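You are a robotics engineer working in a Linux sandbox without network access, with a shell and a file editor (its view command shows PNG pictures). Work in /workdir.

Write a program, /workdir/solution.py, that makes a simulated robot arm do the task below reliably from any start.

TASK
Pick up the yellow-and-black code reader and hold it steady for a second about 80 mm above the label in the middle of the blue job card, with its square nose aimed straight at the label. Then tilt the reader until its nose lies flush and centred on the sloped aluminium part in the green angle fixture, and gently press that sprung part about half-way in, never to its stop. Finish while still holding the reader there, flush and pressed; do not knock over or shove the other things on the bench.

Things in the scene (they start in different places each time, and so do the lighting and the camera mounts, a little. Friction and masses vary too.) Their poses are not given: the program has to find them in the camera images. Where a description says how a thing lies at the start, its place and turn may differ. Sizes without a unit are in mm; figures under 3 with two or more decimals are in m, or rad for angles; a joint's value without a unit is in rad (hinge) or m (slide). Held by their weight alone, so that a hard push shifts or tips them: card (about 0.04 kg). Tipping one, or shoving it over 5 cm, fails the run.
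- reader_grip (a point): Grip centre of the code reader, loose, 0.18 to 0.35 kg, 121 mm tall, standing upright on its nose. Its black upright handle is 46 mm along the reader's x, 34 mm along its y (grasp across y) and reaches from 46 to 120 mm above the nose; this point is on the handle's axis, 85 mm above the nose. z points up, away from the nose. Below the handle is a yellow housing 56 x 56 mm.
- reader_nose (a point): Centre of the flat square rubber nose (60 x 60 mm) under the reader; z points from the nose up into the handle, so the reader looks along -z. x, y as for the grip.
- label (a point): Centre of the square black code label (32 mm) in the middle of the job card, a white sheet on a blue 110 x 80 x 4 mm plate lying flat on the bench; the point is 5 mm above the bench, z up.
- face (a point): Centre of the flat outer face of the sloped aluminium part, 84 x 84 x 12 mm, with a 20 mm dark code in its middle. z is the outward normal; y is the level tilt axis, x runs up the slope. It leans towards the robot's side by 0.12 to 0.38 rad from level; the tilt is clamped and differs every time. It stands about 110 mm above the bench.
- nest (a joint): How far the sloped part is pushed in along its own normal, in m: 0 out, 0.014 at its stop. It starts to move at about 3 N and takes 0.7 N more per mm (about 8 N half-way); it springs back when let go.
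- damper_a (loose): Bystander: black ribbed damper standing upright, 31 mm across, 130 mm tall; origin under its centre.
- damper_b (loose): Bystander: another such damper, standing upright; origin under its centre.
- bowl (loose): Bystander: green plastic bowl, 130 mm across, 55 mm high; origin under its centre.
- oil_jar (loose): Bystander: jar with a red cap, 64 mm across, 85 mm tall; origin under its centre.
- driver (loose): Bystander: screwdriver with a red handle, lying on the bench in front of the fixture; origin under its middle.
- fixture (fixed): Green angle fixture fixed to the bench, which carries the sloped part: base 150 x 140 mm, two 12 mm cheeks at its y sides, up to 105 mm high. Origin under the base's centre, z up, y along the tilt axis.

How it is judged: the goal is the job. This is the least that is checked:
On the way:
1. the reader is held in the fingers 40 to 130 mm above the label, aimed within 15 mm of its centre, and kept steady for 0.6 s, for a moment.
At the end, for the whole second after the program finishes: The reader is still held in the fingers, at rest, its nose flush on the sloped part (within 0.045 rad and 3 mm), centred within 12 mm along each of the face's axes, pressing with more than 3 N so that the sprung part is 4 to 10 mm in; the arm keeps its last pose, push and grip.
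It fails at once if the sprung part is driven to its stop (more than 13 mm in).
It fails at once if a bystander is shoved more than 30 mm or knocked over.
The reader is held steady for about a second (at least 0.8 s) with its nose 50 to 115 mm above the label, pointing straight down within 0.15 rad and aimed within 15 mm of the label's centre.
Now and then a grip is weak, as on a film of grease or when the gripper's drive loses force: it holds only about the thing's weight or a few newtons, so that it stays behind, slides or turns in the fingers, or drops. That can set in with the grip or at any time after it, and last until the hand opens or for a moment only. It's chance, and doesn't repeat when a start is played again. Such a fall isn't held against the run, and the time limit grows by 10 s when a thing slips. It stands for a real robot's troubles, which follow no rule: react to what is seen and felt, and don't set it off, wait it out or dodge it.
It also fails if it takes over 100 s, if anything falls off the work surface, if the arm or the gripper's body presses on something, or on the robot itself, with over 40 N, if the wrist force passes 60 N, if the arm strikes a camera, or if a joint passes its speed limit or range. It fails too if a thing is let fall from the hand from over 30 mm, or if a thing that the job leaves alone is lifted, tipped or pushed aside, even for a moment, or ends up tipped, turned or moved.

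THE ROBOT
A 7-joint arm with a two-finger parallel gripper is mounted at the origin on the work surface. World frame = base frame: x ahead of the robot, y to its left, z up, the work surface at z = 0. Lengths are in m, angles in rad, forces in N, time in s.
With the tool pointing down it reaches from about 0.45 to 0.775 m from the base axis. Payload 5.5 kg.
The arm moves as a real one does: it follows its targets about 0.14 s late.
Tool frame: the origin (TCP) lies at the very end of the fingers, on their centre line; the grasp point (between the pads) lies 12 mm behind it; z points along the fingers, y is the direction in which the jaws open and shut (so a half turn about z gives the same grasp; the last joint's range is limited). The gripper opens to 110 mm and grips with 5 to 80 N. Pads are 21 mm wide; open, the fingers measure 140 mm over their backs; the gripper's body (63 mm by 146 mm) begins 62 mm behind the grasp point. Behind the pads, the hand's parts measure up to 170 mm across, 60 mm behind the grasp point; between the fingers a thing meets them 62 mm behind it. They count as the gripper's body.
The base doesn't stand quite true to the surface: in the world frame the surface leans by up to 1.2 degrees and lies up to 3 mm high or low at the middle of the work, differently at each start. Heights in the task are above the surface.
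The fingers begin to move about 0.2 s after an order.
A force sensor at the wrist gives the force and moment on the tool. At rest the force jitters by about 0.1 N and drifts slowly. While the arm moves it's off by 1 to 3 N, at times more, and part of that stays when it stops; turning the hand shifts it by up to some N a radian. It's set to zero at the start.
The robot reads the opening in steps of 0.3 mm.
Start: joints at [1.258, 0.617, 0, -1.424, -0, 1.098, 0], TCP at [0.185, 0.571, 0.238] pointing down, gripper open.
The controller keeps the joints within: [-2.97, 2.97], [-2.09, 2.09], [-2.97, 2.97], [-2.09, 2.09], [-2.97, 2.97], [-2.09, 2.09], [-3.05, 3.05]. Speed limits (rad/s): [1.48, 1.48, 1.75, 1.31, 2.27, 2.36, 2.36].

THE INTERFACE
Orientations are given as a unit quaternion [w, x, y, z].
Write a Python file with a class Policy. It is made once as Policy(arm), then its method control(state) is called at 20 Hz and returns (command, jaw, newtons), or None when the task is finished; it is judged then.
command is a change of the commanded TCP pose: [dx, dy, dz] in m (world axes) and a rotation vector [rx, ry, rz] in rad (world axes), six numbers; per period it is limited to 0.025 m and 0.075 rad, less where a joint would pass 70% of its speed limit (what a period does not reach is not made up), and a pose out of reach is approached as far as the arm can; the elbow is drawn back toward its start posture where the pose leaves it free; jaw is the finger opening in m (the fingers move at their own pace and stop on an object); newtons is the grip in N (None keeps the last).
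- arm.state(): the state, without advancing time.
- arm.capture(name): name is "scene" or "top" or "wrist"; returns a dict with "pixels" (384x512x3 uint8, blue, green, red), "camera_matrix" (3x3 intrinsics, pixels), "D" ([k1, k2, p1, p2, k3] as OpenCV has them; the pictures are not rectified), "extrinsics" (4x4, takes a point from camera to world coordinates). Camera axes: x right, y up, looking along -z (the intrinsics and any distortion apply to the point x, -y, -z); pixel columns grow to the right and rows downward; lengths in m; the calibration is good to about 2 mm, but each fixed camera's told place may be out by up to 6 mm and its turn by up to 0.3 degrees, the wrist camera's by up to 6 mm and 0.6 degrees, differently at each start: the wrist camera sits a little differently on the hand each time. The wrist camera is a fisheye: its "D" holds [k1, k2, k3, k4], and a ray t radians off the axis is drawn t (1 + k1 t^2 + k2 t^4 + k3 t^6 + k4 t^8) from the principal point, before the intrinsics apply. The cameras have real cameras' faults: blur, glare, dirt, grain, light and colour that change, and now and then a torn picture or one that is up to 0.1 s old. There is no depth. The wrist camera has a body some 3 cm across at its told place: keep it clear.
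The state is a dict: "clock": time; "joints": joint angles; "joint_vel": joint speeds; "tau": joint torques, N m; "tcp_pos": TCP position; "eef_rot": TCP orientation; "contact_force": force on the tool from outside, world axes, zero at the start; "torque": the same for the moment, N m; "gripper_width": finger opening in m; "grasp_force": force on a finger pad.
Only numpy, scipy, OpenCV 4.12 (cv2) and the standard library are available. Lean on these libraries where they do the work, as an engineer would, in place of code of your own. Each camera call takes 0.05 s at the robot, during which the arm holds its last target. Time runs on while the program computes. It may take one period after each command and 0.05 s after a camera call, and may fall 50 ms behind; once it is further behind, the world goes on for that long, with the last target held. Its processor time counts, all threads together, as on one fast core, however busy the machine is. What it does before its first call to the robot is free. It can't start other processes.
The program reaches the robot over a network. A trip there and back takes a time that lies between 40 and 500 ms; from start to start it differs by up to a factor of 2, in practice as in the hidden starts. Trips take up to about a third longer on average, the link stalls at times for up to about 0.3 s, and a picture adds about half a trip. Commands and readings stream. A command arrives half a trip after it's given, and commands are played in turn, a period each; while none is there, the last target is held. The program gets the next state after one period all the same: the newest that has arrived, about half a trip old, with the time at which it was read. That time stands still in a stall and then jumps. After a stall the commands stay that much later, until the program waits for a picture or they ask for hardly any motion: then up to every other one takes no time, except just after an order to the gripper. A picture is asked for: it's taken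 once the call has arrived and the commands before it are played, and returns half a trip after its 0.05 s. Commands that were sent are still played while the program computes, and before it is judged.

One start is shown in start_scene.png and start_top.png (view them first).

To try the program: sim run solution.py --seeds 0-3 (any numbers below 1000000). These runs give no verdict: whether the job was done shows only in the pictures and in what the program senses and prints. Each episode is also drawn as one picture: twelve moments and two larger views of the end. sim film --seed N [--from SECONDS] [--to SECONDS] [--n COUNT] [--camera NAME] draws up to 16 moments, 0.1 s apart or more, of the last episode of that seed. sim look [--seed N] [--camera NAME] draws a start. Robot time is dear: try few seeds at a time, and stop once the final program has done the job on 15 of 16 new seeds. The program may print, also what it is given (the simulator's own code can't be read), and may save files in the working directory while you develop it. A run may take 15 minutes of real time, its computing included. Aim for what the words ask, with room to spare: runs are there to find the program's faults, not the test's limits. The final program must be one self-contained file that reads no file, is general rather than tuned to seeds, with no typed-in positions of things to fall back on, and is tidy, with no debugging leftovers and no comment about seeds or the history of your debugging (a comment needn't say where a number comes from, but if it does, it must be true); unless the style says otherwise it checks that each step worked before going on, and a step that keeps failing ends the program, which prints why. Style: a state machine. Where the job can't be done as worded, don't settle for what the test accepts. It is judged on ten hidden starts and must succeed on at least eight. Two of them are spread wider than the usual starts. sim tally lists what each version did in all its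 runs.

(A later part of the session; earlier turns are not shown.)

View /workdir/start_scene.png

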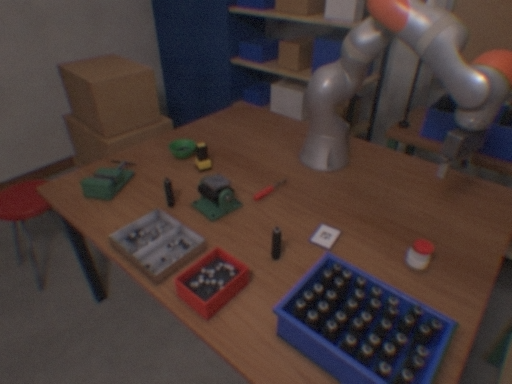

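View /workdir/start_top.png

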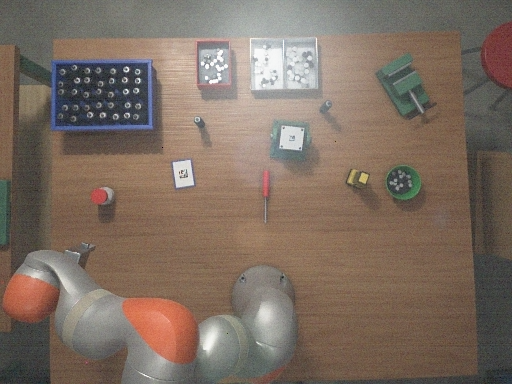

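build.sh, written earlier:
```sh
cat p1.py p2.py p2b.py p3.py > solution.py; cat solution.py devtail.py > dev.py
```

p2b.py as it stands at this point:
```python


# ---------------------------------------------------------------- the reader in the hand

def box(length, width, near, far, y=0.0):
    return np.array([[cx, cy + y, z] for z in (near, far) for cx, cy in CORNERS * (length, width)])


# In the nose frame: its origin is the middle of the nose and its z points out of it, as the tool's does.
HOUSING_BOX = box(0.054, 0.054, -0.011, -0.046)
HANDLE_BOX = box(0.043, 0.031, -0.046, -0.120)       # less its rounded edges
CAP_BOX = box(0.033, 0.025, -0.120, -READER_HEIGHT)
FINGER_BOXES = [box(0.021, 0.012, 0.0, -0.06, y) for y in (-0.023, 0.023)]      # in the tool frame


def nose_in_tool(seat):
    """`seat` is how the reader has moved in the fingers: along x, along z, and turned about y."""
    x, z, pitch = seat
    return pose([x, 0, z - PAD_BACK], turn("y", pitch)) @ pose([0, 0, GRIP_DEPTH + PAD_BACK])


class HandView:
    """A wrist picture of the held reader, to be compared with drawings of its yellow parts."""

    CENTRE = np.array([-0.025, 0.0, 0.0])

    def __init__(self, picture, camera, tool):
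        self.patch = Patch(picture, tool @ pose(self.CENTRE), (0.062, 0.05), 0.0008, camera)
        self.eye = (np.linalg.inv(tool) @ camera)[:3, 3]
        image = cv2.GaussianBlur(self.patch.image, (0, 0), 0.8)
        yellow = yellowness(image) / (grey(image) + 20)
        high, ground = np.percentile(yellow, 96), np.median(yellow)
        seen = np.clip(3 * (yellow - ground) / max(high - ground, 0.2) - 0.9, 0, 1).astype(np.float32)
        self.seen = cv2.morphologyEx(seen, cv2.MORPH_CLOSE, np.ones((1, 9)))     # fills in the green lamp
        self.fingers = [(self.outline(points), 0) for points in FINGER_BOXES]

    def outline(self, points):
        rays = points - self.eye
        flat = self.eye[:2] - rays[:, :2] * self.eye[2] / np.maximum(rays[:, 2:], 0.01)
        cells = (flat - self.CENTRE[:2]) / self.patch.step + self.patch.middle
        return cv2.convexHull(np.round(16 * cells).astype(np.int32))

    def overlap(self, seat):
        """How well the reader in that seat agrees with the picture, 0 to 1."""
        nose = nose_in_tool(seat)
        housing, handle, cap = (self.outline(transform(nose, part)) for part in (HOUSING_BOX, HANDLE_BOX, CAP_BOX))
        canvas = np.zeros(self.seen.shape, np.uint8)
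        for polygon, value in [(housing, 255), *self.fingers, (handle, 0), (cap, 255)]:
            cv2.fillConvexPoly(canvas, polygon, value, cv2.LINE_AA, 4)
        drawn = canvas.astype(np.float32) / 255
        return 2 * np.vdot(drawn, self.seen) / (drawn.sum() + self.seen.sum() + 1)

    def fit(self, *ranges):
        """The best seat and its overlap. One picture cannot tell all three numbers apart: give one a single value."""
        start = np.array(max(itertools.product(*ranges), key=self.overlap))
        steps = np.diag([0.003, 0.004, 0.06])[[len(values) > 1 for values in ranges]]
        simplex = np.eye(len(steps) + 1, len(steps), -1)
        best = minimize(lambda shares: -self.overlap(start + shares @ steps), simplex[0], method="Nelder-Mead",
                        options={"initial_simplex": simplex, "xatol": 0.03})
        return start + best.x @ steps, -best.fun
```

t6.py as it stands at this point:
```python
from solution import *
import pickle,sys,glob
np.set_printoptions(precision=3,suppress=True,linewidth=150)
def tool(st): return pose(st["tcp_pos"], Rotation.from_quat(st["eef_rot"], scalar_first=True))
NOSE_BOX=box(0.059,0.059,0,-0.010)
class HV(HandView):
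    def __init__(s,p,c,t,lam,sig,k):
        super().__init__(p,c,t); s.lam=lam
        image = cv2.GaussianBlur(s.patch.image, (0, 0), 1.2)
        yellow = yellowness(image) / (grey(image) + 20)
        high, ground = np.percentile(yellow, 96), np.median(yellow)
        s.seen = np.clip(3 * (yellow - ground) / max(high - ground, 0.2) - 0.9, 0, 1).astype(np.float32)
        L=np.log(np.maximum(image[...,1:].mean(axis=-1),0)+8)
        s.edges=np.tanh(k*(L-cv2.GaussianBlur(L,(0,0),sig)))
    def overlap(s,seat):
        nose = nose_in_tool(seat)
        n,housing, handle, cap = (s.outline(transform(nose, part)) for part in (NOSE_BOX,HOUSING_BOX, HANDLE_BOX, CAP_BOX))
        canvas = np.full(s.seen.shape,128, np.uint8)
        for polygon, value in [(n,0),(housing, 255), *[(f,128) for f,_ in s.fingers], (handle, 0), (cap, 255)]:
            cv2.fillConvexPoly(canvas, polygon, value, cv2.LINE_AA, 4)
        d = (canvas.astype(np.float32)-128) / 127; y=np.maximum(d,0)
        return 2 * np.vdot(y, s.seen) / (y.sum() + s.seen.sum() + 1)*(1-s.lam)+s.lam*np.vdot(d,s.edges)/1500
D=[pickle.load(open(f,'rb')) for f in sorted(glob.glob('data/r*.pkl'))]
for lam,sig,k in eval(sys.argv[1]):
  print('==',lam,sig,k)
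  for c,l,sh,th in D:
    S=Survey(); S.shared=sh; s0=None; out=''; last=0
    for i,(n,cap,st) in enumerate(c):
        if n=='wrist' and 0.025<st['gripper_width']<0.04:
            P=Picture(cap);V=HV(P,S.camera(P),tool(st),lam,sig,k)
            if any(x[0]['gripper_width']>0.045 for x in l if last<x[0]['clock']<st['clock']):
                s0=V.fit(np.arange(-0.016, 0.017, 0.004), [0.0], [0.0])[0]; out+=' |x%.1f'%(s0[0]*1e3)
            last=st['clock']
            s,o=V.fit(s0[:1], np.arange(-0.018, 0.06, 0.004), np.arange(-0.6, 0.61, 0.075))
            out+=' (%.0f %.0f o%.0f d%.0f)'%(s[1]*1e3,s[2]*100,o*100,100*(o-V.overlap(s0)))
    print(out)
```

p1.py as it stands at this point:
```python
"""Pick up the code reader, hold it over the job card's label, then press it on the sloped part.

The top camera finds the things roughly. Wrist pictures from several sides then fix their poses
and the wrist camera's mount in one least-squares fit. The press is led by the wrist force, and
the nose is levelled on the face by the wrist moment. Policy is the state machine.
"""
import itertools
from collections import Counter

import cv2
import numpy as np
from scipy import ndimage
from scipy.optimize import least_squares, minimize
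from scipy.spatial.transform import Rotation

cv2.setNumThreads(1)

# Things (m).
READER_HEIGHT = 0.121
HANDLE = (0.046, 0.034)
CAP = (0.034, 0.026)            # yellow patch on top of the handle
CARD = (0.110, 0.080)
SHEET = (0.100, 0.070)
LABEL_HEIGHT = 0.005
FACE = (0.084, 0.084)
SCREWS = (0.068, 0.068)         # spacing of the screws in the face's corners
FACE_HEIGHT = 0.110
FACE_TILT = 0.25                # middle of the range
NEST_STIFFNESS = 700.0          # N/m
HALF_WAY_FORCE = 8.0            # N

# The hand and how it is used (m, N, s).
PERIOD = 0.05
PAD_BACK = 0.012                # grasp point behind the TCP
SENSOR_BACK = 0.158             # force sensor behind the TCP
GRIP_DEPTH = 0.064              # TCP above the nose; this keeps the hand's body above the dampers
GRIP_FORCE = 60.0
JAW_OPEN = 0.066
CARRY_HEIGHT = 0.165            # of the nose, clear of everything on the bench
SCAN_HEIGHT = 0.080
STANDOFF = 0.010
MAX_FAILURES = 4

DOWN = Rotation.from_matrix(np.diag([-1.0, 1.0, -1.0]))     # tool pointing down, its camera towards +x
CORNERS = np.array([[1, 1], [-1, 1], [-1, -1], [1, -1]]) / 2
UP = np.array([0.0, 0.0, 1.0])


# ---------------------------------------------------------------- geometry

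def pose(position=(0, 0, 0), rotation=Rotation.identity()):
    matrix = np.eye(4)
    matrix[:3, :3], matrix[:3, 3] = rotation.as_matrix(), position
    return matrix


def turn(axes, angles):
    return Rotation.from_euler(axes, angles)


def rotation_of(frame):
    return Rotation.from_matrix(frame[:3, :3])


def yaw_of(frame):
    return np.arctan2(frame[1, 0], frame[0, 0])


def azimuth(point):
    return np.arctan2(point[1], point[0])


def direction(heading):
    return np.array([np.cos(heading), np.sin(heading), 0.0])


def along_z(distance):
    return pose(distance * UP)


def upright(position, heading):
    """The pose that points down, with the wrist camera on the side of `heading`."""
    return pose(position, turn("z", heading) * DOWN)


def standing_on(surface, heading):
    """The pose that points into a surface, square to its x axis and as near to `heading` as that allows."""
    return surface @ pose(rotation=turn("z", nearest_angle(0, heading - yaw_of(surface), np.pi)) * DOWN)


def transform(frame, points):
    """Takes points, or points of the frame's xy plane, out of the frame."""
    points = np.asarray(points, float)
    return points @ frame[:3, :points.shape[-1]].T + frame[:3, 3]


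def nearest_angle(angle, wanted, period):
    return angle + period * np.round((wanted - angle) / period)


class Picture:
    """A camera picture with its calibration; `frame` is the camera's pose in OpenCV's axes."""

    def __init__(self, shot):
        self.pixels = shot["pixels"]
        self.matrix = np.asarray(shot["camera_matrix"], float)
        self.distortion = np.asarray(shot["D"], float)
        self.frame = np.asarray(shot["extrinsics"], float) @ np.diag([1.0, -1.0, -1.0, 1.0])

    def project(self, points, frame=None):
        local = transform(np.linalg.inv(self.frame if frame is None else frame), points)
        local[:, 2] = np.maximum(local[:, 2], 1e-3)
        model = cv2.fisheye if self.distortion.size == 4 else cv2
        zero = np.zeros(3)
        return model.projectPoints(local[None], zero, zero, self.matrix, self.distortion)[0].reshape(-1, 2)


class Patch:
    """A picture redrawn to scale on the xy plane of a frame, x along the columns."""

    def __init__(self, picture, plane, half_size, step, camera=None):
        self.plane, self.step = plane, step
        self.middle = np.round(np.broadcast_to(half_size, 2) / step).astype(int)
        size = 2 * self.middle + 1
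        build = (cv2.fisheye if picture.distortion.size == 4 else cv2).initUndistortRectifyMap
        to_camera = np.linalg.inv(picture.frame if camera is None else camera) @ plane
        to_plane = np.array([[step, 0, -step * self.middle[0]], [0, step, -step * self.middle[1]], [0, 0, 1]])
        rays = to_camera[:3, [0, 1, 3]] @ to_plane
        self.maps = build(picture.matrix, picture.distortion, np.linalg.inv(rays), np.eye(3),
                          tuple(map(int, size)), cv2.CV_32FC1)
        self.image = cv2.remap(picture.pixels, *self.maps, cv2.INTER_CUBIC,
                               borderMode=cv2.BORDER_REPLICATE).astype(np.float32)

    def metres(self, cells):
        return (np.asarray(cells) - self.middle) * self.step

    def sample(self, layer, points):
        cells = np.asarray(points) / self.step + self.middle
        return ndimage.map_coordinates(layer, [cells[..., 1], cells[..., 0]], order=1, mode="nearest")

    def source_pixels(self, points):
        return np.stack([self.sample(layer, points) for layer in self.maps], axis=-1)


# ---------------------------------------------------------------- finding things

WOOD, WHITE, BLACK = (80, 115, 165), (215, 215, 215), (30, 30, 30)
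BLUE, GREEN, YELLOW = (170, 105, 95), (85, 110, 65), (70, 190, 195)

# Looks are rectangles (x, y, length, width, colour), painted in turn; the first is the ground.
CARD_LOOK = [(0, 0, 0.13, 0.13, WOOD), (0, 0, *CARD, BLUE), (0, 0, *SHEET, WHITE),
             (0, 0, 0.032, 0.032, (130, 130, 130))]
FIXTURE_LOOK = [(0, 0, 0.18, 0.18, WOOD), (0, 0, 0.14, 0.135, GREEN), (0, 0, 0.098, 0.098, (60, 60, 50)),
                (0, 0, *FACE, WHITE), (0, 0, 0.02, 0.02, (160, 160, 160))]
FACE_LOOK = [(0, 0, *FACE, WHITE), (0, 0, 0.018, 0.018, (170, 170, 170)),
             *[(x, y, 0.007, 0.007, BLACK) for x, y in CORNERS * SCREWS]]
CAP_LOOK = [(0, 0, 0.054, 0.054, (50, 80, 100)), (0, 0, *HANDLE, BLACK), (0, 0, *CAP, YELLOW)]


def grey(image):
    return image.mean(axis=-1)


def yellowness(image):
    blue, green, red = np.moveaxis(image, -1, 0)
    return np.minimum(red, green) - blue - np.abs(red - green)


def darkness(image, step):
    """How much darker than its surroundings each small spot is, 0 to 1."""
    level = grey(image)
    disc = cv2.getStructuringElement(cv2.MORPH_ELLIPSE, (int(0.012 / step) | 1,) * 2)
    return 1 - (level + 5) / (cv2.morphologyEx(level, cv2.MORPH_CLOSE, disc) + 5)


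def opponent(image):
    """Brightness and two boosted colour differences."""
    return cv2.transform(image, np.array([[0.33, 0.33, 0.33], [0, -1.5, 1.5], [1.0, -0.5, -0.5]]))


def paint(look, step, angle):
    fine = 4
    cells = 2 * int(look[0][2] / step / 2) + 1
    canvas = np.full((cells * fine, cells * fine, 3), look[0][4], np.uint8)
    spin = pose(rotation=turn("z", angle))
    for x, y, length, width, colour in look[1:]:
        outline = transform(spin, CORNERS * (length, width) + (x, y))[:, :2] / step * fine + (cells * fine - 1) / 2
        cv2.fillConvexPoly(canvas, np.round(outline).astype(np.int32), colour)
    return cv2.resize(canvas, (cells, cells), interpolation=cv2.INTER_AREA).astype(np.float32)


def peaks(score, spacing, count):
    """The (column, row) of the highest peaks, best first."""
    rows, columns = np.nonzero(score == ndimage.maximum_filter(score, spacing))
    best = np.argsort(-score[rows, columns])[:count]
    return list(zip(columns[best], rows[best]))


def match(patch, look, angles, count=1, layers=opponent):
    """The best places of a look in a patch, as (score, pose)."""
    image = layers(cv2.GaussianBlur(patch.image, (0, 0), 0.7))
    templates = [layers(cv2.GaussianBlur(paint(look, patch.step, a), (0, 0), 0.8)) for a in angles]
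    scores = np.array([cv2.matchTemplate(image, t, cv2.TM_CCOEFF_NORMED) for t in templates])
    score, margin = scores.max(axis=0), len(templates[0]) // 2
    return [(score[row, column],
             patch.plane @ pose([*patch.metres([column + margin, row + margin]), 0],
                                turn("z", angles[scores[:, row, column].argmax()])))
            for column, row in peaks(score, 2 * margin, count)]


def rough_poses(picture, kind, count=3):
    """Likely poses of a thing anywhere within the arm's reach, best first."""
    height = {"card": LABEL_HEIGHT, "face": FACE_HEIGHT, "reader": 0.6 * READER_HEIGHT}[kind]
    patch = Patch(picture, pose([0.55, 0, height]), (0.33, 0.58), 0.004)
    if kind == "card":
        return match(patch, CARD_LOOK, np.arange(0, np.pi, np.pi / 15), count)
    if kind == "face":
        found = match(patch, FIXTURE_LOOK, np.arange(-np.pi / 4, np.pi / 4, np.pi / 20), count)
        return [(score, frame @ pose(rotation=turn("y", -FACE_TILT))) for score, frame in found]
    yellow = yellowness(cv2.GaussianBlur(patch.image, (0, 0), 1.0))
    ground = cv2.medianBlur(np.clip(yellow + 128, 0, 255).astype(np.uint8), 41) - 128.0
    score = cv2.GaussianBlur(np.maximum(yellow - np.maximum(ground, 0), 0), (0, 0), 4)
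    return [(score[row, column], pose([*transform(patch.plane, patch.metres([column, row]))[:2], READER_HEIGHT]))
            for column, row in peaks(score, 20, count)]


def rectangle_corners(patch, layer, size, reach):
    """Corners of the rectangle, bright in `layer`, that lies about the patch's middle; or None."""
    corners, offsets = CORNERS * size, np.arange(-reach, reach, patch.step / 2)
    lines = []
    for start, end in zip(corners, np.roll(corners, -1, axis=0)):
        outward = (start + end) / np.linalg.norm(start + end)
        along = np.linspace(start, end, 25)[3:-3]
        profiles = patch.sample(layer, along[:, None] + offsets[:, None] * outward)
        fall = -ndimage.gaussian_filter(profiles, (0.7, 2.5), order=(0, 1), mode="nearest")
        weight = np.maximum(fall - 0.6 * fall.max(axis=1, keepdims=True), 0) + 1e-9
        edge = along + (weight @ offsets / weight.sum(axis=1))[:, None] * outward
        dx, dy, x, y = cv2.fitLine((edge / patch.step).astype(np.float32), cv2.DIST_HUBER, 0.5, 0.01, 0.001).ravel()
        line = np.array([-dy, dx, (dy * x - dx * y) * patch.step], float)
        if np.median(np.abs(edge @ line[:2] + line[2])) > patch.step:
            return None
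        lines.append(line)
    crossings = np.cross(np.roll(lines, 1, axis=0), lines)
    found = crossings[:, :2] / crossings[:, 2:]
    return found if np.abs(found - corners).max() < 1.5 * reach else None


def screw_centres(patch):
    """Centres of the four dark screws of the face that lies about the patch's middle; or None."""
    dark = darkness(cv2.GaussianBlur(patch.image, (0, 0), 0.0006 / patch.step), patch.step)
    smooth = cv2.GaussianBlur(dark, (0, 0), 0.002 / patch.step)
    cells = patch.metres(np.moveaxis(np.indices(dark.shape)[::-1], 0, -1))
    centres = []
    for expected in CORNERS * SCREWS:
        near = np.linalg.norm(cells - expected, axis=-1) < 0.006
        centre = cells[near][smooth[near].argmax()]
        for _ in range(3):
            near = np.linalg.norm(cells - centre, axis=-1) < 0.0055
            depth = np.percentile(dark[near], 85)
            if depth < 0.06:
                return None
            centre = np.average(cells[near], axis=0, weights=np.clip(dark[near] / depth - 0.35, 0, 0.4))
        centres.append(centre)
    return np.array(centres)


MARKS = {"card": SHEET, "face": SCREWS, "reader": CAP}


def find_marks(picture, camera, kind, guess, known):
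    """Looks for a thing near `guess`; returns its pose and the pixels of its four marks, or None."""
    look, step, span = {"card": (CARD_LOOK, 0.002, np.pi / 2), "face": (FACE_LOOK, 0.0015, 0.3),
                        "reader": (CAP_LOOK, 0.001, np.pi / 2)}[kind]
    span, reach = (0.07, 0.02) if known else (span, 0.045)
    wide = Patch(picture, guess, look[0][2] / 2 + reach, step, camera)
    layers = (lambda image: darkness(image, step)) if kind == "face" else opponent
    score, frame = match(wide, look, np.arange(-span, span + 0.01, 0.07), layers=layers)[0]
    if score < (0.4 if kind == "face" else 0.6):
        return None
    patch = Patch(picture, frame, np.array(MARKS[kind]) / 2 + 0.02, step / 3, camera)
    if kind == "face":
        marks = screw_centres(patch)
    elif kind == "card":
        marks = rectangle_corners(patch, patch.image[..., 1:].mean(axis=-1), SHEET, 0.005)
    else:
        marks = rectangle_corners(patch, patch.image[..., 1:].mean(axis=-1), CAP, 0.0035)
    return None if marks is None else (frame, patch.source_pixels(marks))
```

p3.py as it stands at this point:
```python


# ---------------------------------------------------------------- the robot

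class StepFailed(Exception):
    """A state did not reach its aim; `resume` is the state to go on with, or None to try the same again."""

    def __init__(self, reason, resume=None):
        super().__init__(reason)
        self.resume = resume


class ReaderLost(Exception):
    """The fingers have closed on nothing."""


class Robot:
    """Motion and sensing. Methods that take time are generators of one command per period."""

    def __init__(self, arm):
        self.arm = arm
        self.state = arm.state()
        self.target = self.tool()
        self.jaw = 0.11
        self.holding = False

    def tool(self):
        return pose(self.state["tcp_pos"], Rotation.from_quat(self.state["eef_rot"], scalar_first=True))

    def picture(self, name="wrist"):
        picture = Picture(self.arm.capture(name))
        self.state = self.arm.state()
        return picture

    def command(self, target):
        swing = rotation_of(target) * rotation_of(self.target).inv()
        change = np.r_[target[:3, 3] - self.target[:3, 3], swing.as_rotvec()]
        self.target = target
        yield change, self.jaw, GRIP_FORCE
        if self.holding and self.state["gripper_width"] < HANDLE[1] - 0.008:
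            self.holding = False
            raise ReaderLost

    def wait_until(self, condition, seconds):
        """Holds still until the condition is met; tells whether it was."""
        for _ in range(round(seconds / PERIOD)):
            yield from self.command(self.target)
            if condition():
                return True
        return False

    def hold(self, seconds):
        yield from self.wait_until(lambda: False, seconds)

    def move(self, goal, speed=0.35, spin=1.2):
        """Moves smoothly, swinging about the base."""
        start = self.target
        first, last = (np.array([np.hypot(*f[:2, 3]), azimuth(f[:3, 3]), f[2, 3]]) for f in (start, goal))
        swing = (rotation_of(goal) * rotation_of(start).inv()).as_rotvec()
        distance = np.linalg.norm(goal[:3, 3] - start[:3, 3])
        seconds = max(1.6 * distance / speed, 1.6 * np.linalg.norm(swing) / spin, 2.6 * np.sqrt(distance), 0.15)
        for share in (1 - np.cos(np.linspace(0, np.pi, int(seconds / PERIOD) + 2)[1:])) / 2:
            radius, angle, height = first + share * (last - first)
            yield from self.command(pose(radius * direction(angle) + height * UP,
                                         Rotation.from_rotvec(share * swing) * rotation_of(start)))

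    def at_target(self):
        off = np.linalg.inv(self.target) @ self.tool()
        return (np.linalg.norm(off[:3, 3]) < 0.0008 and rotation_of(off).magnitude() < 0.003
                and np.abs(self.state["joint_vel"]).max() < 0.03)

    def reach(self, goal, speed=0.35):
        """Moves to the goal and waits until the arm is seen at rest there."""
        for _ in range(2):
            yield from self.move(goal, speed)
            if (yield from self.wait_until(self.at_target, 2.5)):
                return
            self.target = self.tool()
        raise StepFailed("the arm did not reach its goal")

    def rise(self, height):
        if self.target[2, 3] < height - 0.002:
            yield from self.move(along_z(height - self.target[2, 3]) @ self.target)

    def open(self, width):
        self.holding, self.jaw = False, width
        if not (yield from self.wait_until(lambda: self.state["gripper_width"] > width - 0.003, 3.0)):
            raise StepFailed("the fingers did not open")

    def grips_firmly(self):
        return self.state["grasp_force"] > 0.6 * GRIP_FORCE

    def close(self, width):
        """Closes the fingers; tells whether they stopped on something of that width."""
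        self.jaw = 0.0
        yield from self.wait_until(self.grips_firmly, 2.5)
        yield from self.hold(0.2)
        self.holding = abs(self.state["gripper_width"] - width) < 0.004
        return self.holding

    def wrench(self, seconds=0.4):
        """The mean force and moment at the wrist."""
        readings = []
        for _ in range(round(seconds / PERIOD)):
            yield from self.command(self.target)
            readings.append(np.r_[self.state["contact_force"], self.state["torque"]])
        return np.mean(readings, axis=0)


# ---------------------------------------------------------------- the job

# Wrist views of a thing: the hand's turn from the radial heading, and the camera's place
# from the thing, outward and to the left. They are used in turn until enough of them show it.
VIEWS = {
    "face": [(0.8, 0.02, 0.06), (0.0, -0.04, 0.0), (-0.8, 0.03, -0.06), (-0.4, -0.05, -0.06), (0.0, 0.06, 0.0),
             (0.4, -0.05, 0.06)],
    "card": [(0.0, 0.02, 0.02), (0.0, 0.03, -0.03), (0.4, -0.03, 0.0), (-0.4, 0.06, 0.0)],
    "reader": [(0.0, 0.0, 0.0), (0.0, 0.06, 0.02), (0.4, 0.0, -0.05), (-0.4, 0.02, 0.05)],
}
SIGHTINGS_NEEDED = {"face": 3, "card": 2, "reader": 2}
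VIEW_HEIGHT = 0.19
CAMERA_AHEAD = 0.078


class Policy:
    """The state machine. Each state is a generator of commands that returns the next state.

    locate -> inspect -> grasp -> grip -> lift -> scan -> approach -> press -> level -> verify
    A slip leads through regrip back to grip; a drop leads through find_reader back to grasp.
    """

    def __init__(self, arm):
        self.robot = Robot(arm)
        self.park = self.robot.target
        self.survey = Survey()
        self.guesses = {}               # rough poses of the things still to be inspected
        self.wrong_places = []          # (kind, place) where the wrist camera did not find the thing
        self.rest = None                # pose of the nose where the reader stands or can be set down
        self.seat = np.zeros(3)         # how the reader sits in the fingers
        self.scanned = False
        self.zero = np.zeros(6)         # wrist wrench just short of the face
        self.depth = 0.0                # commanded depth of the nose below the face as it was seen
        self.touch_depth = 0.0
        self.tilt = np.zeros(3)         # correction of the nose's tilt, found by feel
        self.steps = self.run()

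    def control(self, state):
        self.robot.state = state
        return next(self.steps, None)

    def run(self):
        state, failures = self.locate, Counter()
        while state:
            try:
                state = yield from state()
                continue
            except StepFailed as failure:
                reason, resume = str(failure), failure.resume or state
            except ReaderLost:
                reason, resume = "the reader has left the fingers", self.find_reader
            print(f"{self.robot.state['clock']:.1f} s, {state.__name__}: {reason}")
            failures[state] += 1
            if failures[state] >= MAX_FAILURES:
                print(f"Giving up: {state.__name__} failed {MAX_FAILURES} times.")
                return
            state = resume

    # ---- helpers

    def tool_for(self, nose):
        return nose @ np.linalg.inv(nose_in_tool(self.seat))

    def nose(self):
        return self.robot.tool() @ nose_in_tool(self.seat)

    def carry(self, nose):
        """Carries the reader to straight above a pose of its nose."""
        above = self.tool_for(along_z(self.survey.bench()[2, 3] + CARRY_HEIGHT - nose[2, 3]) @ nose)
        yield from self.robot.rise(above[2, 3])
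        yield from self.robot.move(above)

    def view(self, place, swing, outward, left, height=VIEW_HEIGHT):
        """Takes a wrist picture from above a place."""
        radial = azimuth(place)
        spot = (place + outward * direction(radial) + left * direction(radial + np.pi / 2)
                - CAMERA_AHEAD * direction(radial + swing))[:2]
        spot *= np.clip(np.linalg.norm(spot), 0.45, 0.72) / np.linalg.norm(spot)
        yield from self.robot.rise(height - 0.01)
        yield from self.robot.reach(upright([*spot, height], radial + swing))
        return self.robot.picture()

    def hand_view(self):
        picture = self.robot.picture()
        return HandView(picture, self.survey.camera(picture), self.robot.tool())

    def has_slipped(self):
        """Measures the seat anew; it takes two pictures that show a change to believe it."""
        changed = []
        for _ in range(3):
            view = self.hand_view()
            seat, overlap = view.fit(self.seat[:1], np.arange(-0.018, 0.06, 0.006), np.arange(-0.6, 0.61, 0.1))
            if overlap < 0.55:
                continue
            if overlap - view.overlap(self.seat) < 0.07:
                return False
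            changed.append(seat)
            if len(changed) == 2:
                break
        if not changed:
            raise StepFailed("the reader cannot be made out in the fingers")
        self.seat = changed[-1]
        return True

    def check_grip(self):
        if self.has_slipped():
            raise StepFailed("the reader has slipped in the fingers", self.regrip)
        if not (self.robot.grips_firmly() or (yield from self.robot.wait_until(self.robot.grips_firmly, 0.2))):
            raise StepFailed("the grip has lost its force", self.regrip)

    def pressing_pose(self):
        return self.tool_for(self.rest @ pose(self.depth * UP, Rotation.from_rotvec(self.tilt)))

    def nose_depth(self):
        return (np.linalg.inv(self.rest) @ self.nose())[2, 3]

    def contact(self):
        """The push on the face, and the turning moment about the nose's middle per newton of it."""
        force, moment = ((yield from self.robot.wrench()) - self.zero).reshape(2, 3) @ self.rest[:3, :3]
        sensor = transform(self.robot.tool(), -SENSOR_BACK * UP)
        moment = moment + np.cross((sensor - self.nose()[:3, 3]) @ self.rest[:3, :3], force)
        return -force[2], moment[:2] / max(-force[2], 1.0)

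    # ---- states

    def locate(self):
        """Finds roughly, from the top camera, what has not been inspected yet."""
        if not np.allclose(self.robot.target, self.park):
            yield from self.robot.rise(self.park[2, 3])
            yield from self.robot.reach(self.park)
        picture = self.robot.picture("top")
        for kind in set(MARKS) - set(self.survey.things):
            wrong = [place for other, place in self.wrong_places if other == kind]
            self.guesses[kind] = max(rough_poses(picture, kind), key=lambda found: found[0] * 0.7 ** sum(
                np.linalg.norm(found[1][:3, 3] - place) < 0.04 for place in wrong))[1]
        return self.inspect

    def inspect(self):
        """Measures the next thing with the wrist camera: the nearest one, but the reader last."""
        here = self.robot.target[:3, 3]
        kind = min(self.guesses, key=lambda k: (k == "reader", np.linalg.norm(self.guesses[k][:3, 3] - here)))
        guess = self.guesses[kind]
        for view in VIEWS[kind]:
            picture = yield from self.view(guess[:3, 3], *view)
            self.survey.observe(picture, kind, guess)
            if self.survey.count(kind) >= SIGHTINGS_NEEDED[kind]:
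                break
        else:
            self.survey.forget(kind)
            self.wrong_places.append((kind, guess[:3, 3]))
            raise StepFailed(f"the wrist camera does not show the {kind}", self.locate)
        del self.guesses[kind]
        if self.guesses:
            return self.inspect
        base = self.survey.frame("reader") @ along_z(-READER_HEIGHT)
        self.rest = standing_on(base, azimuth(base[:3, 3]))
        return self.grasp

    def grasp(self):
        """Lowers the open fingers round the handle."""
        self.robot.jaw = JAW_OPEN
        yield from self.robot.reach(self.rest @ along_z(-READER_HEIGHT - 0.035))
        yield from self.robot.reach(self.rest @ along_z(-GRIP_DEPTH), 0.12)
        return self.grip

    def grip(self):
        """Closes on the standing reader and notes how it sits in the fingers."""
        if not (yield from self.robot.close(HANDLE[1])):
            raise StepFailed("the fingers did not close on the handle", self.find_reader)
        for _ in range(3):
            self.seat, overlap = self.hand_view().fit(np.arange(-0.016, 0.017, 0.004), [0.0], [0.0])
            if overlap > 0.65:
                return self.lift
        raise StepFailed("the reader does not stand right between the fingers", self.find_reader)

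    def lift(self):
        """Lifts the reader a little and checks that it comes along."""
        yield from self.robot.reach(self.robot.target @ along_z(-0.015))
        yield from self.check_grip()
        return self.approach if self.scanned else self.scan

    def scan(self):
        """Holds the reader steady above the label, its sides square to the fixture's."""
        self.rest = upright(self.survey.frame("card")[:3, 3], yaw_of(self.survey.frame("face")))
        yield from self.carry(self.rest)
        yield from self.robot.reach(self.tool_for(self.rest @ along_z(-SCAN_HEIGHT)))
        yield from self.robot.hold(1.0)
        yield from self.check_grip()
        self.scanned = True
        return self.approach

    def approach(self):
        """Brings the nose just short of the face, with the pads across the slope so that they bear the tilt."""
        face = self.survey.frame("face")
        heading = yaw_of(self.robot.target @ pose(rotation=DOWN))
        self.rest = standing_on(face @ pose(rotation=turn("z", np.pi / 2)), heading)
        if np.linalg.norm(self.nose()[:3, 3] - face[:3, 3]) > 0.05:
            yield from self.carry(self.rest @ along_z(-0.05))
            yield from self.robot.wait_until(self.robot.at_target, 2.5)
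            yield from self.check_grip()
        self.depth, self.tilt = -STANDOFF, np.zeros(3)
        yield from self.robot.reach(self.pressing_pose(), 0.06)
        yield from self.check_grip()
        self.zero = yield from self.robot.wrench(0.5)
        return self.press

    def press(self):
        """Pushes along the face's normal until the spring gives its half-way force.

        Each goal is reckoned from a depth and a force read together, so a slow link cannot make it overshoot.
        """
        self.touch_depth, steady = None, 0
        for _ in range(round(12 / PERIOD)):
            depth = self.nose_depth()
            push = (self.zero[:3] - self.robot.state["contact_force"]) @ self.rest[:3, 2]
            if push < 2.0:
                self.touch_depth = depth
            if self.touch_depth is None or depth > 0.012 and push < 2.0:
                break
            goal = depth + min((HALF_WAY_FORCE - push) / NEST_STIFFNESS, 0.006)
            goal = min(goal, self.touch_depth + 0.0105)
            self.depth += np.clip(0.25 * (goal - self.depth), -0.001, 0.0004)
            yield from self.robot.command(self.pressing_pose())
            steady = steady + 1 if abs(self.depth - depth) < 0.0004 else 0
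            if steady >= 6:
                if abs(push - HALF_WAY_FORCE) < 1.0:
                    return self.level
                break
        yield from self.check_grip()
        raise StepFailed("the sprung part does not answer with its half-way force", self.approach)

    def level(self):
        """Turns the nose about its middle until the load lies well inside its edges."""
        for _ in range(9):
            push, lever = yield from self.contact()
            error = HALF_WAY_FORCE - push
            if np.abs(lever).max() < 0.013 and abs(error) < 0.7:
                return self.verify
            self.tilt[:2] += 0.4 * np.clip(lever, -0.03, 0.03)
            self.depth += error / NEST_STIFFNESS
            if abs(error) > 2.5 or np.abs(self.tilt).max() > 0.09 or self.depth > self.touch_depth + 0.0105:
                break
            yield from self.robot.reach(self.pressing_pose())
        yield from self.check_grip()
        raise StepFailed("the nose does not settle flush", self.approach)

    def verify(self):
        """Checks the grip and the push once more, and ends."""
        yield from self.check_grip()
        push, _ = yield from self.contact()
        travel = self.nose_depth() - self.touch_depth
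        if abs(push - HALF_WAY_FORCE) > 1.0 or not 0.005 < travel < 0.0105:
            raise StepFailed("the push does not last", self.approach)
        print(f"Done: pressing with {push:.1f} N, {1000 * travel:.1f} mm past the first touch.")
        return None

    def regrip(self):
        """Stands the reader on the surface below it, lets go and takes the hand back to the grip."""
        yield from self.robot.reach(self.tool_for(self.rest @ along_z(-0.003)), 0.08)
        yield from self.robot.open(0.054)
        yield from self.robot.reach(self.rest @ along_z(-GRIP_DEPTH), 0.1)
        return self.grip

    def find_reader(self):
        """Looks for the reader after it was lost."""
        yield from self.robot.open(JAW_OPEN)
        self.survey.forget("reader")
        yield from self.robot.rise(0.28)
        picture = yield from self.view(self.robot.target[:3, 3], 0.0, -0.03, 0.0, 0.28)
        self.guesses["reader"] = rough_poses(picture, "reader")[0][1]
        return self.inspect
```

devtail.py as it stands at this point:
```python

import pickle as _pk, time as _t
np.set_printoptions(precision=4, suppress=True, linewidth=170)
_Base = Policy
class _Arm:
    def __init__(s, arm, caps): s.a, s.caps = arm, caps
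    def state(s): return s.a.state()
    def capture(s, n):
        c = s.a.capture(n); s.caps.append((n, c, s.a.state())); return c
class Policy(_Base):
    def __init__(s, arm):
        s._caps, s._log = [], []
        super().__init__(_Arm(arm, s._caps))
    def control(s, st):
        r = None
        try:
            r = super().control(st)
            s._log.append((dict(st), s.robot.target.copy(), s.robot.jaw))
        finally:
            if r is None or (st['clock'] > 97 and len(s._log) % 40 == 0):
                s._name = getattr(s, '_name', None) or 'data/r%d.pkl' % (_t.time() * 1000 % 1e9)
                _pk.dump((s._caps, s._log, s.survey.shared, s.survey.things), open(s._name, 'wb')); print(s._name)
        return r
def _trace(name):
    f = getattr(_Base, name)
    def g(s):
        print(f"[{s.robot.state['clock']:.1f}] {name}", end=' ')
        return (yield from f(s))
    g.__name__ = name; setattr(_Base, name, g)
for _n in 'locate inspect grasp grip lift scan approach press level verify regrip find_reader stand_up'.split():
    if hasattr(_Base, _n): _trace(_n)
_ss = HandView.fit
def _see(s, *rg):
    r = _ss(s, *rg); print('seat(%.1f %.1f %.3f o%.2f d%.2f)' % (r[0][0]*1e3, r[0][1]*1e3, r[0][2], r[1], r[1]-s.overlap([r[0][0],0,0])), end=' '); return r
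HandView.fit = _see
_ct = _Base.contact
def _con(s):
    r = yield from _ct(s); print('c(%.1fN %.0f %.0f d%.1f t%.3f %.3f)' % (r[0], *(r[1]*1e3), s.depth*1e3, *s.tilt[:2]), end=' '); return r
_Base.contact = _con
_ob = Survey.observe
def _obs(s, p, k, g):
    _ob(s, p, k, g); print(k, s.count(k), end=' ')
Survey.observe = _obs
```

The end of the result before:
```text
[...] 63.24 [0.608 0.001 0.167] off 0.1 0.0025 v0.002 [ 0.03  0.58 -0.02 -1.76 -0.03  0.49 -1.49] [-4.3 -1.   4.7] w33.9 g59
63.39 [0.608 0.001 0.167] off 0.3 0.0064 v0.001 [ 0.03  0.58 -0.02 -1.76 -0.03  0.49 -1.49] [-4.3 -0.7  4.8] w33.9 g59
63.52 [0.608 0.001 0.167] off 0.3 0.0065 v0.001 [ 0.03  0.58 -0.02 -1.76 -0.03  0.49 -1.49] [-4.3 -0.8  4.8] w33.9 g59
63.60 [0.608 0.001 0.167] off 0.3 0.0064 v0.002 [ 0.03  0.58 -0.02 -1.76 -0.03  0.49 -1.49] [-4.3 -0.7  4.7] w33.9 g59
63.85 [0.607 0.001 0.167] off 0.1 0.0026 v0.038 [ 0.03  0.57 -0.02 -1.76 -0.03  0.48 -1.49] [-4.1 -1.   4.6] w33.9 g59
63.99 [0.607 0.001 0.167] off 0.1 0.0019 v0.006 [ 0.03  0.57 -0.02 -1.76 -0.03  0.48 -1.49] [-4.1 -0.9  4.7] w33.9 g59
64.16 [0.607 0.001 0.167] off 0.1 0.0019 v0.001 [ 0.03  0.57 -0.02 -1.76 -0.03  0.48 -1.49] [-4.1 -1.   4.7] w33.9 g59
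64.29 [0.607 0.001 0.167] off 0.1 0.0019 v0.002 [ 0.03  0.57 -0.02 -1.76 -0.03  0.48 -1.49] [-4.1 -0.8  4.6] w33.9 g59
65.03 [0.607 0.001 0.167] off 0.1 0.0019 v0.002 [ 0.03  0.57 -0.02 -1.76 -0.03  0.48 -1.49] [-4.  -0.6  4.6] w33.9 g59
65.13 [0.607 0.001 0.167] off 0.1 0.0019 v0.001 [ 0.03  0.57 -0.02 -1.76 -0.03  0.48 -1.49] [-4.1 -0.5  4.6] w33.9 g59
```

```bash
cd /workdir; python3 - <<'E'
s=open('p2b.py').read()
s=s.replace("HOUSING_BOX =","NOSE_BOX = box(0.059, 0.059, 0.0, -0.010)\nHOUSING_BOX =")
s=s.replace("drawings of its yellow parts","drawings of its yellow and black parts")
s=s.replace("(0, 0), 0.8)\n","(0, 0), 1.2)\n")
a=s.index("        seen = np.clip");b=s.index("    def outline")
s=s[:a]+'''        self.yellow = np.clip(3 * (yellow - ground) / max(high - ground, 0.2) - 0.9, 0, 1).astype(np.float32)
        level = np.log(np.maximum(image[..., 1:].mean(axis=-1), 0) + 8)
        self.edges = np.tanh(6 * (level - cv2.GaussianBlur(level, (0, 0), 3)))   # + on an edge's bright side
        self.fingers = [(self.outline(points), 128) for points in FINGER_BOXES]

'''+s[b:]
a=s.index("    def overlap");b=s.index("    def fit")
s=s[:a]+'''    def score(self, seat):
        """How well the reader in that seat agrees with the picture's colour and edges; about 1 if it does."""
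        frame = nose_in_tool(seat)
        nose, housing, handle, cap = (self.outline(transform(frame, part))
                                      for part in (NOSE_BOX, HOUSING_BOX, HANDLE_BOX, CAP_BOX))
        canvas = np.full(self.yellow.shape, 128, np.uint8)
        for polygon, value in [(nose, 0), (housing, 255), *self.fingers, (handle, 0), (cap, 255)]:
            cv2.fillConvexPoly(canvas, polygon, value, cv2.LINE_AA, 4)
        drawn = (canvas.astype(np.float32) - 128) / 127
        yellow = np.maximum(drawn, 0)
        overlap = np.vdot(yellow, self.yellow) / (yellow.sum() + self.yellow.sum() + 1)
        return overlap + np.vdot(drawn, self.edges) / 3000

'''+s[b:]
s=s.replace("self.overlap","self.score").replace("and its overlap","and its score")
open('p2b.py','w').write(s)

s=open('p1.py').read()
s=s.replace("MAX_FAILURES = 4\n","""MAX_FAILURES = 4

# The arm: its wrist cannot come nearer to its shoulder than 0.411 m.
SHOULDER = np.array([0.0, 0.0, 0.36])
WRIST_BACK = 0.284              # wrist centre behind the TCP
NEAREST_WRIST = 0.418
""")
open('p1.py','w').write(s)

s=open('p3.py').read()
s=s.replace("""        distance = np.linalg.norm(goal[:3, 3] - start[:3, 3])
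""","""        tip_and_wrist = [(0, 0, 0), -WRIST_BACK * UP]
        distance = np.linalg.norm(transform(goal, tip_and_wrist) - transform(start, tip_and_wrist), axis=1).max()
""")
s=s.replace("""        return (np.linalg.norm(off[:3, 3]) < 0.0008 and rotation_of(off).magnitude() < 0.003
                and np.abs(self.state["joint_vel"]).max() < 0.03)""","""        return np.linalg.norm(off[:3, 3]) < 0.001 and rotation_of(off).magnitude() < 0.005""")
s=s.replace("until the arm is seen at rest there","until the arm is seen there")
s=s.replace("""self.at_target, 2.5)):
                return
""","""self.at_target, 2.0)):
                yield from self.hold(0.15)
                return
""")
s=s.replace("> 0.6 * GRIP_FORCE","> 0.85 * GRIP_FORCE")
a=s.index("        changed = []");b=s.index("    def check_grip")
s=s[:a]+'''        changed = []
        for _ in range(3):
            seat, score = self.hand_view().fit(self.seat[:1], np.arange(-0.018, 0.06, 0.004),
                                               np.arange(-0.6, 0.61, 0.075))
            if score < MIN_SEAT_SCORE:
                continue
            slide, swing = np.abs(seat - self.seat)[1:]
            if slide < 0.0035 and swing < 0.06:
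                return False
            changed.append(seat)
            if len(changed) == 2:
                break
        if not changed:
            raise StepFailed("the reader cannot be made out in the fingers")
        self.seat = changed[-1]
        return True

'''+s[b:]
s=s.replace("CAMERA_AHEAD = 0.078\n","CAMERA_AHEAD = 0.078\nMIN_SEAT_SCORE = 0.55\n")
s=s.replace("""        self.seat = np.zeros(3)         # how the reader sits in the fingers
""","""        self.planned_seat = np.zeros(3)
        self.seat = np.zeros(3)         # how the reader sits in the fingers
""")
s=s.replace('''    def carry(self, nose):
        """Carries the reader to straight above a pose of its nose."""
''','''    def plan_seat(self):
        """The hand is square to the reader, unless it must lean outward for the arm to reach a near, steep face."""
        pressed = self.survey.frame("face") @ pose(rotation=DOWN)
        for lean in np.arange(0, 0.31, 0.05):
            seat = np.array([-0.045 * lean, 0.0, -lean])    # the shift keeps the reader's cap in view
            wrists = [transform(pressed @ along_z(depth) @ np.linalg.inv(nose_in_tool(seat)), -WRIST_BACK * UP)
                      for depth in (-0.05, 0.01)]
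            if np.linalg.norm(wrists - SHOULDER, axis=1).min() > NEAREST_WRIST:
                break
        return seat

    def carry(self, nose):
        """Carries the reader to straight above a pose of its nose, unless it is near that pose already."""
        off = np.linalg.inv(nose) @ self.nose()
        if np.linalg.norm(off[:2, 3]) < 0.02 and rotation_of(off).magnitude() < 0.2:
            return
''')
s=s.replace("""        self.robot.jaw = JAW_OPEN
        yield from self.robot.reach(self.rest @ along_z(-READER_HEIGHT - 0.035))
        yield from self.robot.reach(self.rest @ along_z(-GRIP_DEPTH), 0.12)
""","""        self.robot.jaw = JAW_OPEN
        self.seat = self.planned_seat = self.plan_seat()
        yield from self.robot.reach(self.tool_for(self.rest @ along_z(-0.09)))
        yield from self.robot.reach(self.tool_for(self.rest), 0.14)
""")
s=s.replace("""            self.seat, overlap = self.hand_view().fit(np.arange(-0.016, 0.017, 0.004), [0.0], [0.0])
            if overlap > 0.65:""","""            x, z, pitch = self.planned_seat
            self.seat, score = self.hand_view().fit(x + np.arange(-0.016, 0.017, 0.002), [z], [pitch])
            if score > MIN_SEAT_SCORE:""")
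s=s.replace("self.robot.reach(self.robot.target @ along_z(-0.015))","self.robot.reach(pose(-0.015 * self.rest[:3, 2]) @ self.robot.target)")
a=s.index('        """Brings the nose just short');b=s.index("        self.depth, self.tilt = -STANDOFF")
s=s[:a]+'''        """Brings the nose just short of the face."""
        face = self.survey.frame("face")
        if self.planned_seat[2]:
            self.rest = standing_on(face, yaw_of(face))
        else:                           # one pad up the slope and one down, so that they bear the tilt
            heading = yaw_of(self.robot.target @ pose(rotation=DOWN))
            self.rest = standing_on(face @ pose(rotation=turn("z", np.pi / 2)), heading)
        if np.linalg.norm(self.nose()[:3, 3] - face[:3, 3]) > 0.04:
            yield from self.carry(self.rest @ along_z(-0.05))
            yield from self.robot.reach(self.robot.target)
            yield from self.check_grip()
'''+s[b:]
s=s.replace("self.pressing_pose(), 0.06)","self.pressing_pose(), 0.08)")
s=s.replace("self.touch_depth + 0.0105","self.touch_depth + MAX_TRAVEL").replace("< travel < 0.0105","< travel < MAX_TRAVEL")
s=s.replace("MIN_SEAT_SCORE = 0.55\n","MIN_SEAT_SCORE = 0.55\nMAX_TRAVEL = 0.0115             # past the first touch; about 1.5 mm of it is the give of the nose and grip\n")
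s=s.replace("""        yield from self.robot.reach(self.rest @ along_z(-GRIP_DEPTH), 0.1)
""","""        self.seat = self.planned_seat
        yield from self.robot.reach(self.tool_for(self.rest), 0.1)
""")
open('p3.py','w').write(s)
s=open('devtail.py').read()
s=s.replace("""'seat(%.1f %.1f %.3f o%.2f d%.2f)' % (r[0][0]*1e3, r[0][1]*1e3, r[0][2], r[1], r[1]-s.overlap([r[0][0],0,0]))""","""'s(%.1f %.1f %.2f o%.2f)' % (r[0][0]*1e3, r[0][1]*1e3, r[0][2], r[1])""")
open('devtail.py','w').write(s)
E
cat > sweep.py <<'E'
_v = _Base.verify
def verify(s):
    r = yield from _v(s)
    t0 = s.tilt.copy(); print()
    for d in (-.03,-.015,0,.015,.03):
        s.tilt = t0 + [d,0,0]
        yield from s.robot.reach(s.pressing_pose()); yield from s.robot.hold(0.3)
        w = (yield from s.robot.wrench(0.3)) - s.zero
        yield from s.contact(); print((w.reshape(2,3) @ s.rest[:3,:3]).ravel())
    return r
_Base.verify = verify
E
sh build.sh; cat dev.py sweep.py > dev2.py; mkdir -p old; mv data/r*.pkl old; sim run dev2.py --seeds 4-6
```

```text
seed 4: ran (62.03 s, 0.59 s of it while the program computed)
  peaks (forces smoothed over 0.04 s; joint_speed as a share of its limit): {'wrist_N': 7.38, 'joint_speed': 0.43}
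  printed:
    [0.0] locate [0.4] inspect face 1 face 2 face 3 [10.2] inspect card 1 card 2 [14.8] inspect reader 1 reader 2 [20.9] grasp [24.0] grip s(0.4 0.0 0.00 o0.84) [25.6] lift s(0.4 -0.2 0.00 o0.84) [27.3] scan s(0.4 -0.7 0.01 o0.79) [34.2] approach s(0.4 -0.1 0.01 o0.80) s(0.4 0.3 0.01 o0.75) [41.5] press [44.8] level c(7.9N 18 -13 d9.5 t0.000 0.000) c(7.8N 21 -1 d9.6 t0.007 -0.005) c(7.9N -30 -2 d9.9 t0.016 -0.006) c(8.1N 13 9 d10.0 t0.004 -0.006) c(7.9N 5 -11 d9.9 t0.009 -0.003) [50.0] verify s(0.4 0.1 0.01 o0.73) c(7.9N 6 -11 d9.9 t0.009 -0.003) Done: pressing with 7.9 N, 9.6 mm past the first touch.
    
    c(8.5N 19 -4 d9.9 t-0.021 -0.003) [ 0.6659  2.3092 -8.5008 -0.3799  0.1023 -0.0017]
    c(8.2N 21 -5 d9.9 t-0.006 -0.003) [ 0.7483  2.1888 -8.0882 -0.3308  0.1272  0.0014]
    c(7.9N 10 -13 d9.9 t0.009 -0.003) [ 1.2806  1.6598 -7.8767 -0.2772  0.1724 -0.0034]
    c(8.0N -37 -7 d9.9 t0.024 -0.003) [ 1.0208  0.1896 -7.9826 -0.3058  0.1703 -0.0153]
    c(8.4N -42 -2 d9.9 t0.039 -0.003) [ 0.8734 -0.0801 -8.4519 -0.2712  0.1784 -0.0132]
    data/r214281402.pkl
seed 5: ran (73.68 s, 0.5 s of it while the program computed)
  peaks (forces smoothed over 0.04 s; joint_speed as a share of its limit): {'wrist_N': 7.32, 'joint_speed': 0.43}
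  printed:
    [0.0] locate [0.5] inspect card 1 card 2 [5.8] inspect face 1 face 2 face 3 [13.3] inspect reader 1 reader 2 [18.2] grasp [22.0] grip s(-0.1 0.0 0.00 o0.86) [23.5] lift s(-0.1 0.1 0.01 o0.88) [25.0] scan s(-0.1 -0.6 0.02 o0.95) [32.0] approach s(-0.1 -0.8 0.01 o0.90) s(-0.1 -0.4 0.01 o0.87) [38.9] press [42.3] level c(7.9N -16 -5 d9.0 t0.000 0.000) c(7.9N 28 7 d9.1 t-0.007 -0.002) c(8.1N -18 -8 d9.2 t0.005 0.000) c(7.8N 3 13 d9.0 t-0.003 -0.003) c(8.0N -8 -21 d9.3 t-0.002 0.003) c(8.2N 21 12 d9.3 t-0.005 -0.006) c(8.0N -20 1 d9.0 t0.004 -0.001) c(8.1N 22 -1 d9.0 t-0.004 -0.000) c(7.8N -21 -2 d8.9 t0.005 -0.001) s(-0.1 -0.7 0.01 o0.86) 52.7 s, level: the nose does not settle flush
    [52.7] approach s(-0.1 -0.5 0.01 o0.87) [54.8] press [58.3] level c(7.8N -16 -0 d9.4 t0.000 0.000) c(8.2N 32 2 d9.6 t-0.006 -0.000) c(8.0N -21 -4 d9.4 t0.006 0.001) c(7.9N 3 8 d9.4 t-0.003 -0.001) [62.1] verify s(-0.1 -0.6 0.01 o0.86) c(7.9N 3 7 d9.4 t-0.003 -0.001) Done: pressing with 7.9 N, 9.0 mm past the first touch.
    
    c(8.5N 39 2 d9.4 t-0.033 -0.001) [ 0.1649 -1.2041 -8.4739  0.5341  0.0558  0.0027]
    c(8.2N 34 4 d9.4 t-0.018 -0.001) [-0.3483 -1.0512 -8.1945  0.4811 -0.0639 -0.0067]
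    c(7.9N 5 7 d9.4 t-0.003 -0.001) [-0.4208 -1.5598 -7.8793  0.3929 -0.0496 -0.0111]
    c(8.0N -21 5 d9.4 t0.012 -0.001) [-0.2175 -2.2168 -7.9882  0.3276 -0.019  -0.0034]
    c(8.3N -29 4 d9.4 t0.027 -0.001) [-0.1386 -2.3208 -8.2502  0.3219 -0.004  -0.0012]
    data/r214284755.pkl
seed 6: ran (65.78 s, 0.6 s of it while the program computed)
  peaks (forces smoothed over 0.04 s; joint_speed as a share of its limit): {'wrist_N': 6.8, 'joint_speed': 0.64}
  printed:
    [0.0] locate [0.4] inspect face 1 face 2 face 3 [10.1] inspect card 1 card 2 [14.6] inspect reader 1 reader 2 [21.3] grasp [24.4] grip s(-3.9 0.0 -0.10 o0.70) [25.9] lift s(-3.9 -0.8 -0.08 o0.70) [27.4] scan s(-3.9 -1.0 -0.08 o0.71) [35.0] approach s(-3.9 -0.7 -0.07 o0.84) s(-3.9 -0.5 -0.08 o0.81) [41.4] press [45.0] level c(7.9N 21 -8 d9.7 t0.000 0.000) c(8.0N -14 -11 d9.8 t0.008 -0.003) c(7.7N 17 -9 d9.7 t0.003 -0.007) c(8.2N -16 -3 d10.2 t0.010 -0.011) c(7.7N 15 -5 d9.9 t0.003 -0.012) c(8.1N -18 15 d10.3 t0.009 -0.014) c(8.1N 21 -8 d10.1 t0.002 -0.008) c(8.0N -17 -4 d10.0 t0.011 -0.011) c(7.9N 11 -1 d10.0 t0.004 -0.013) [54.3] verify s(-3.9 -0.5 -0.08 o0.80) c(7.9N 11 -1 d10.0 t0.004 -0.013) Done: pressing with 7.9 N, 9.5 mm past the first touch.
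    
    c(8.7N 42 6 d10.0 t-0.026 -0.013) [ 0.4336 -0.8815 -8.6555  0.5149  0.2212 -0.0178]
    c(8.2N 35 8 d10.0 t-0.011 -0.013) [ 0.5418 -0.2823 -8.1898  0.3268  0.2535  0.0093]
    c(7.9N 10 -1 d10.0 t0.004 -0.013) [ 1.0015 -0.7874 -7.8796  0.2539  0.2811  0.0044]
    c(8.2N -23 6 d10.0 t0.019 -0.013) [ 0.7464 -1.4765 -8.1682  0.1711  0.2854 -0.0114]
    c(8.5N -29 11 d10.0 t0.034 -0.013) [ 0.6983 -1.4146 -8.3897  0.136   0.3011  0.0097]
    data/r214282339.pkl
seed 4 drawn, picture: /workdir/pics/film_10_4.png
seed 5 drawn, picture: /workdir/pics/film_10_5.png
seed 6 drawn, picture: /workdir/pics/film_10_6.png
3 run
```

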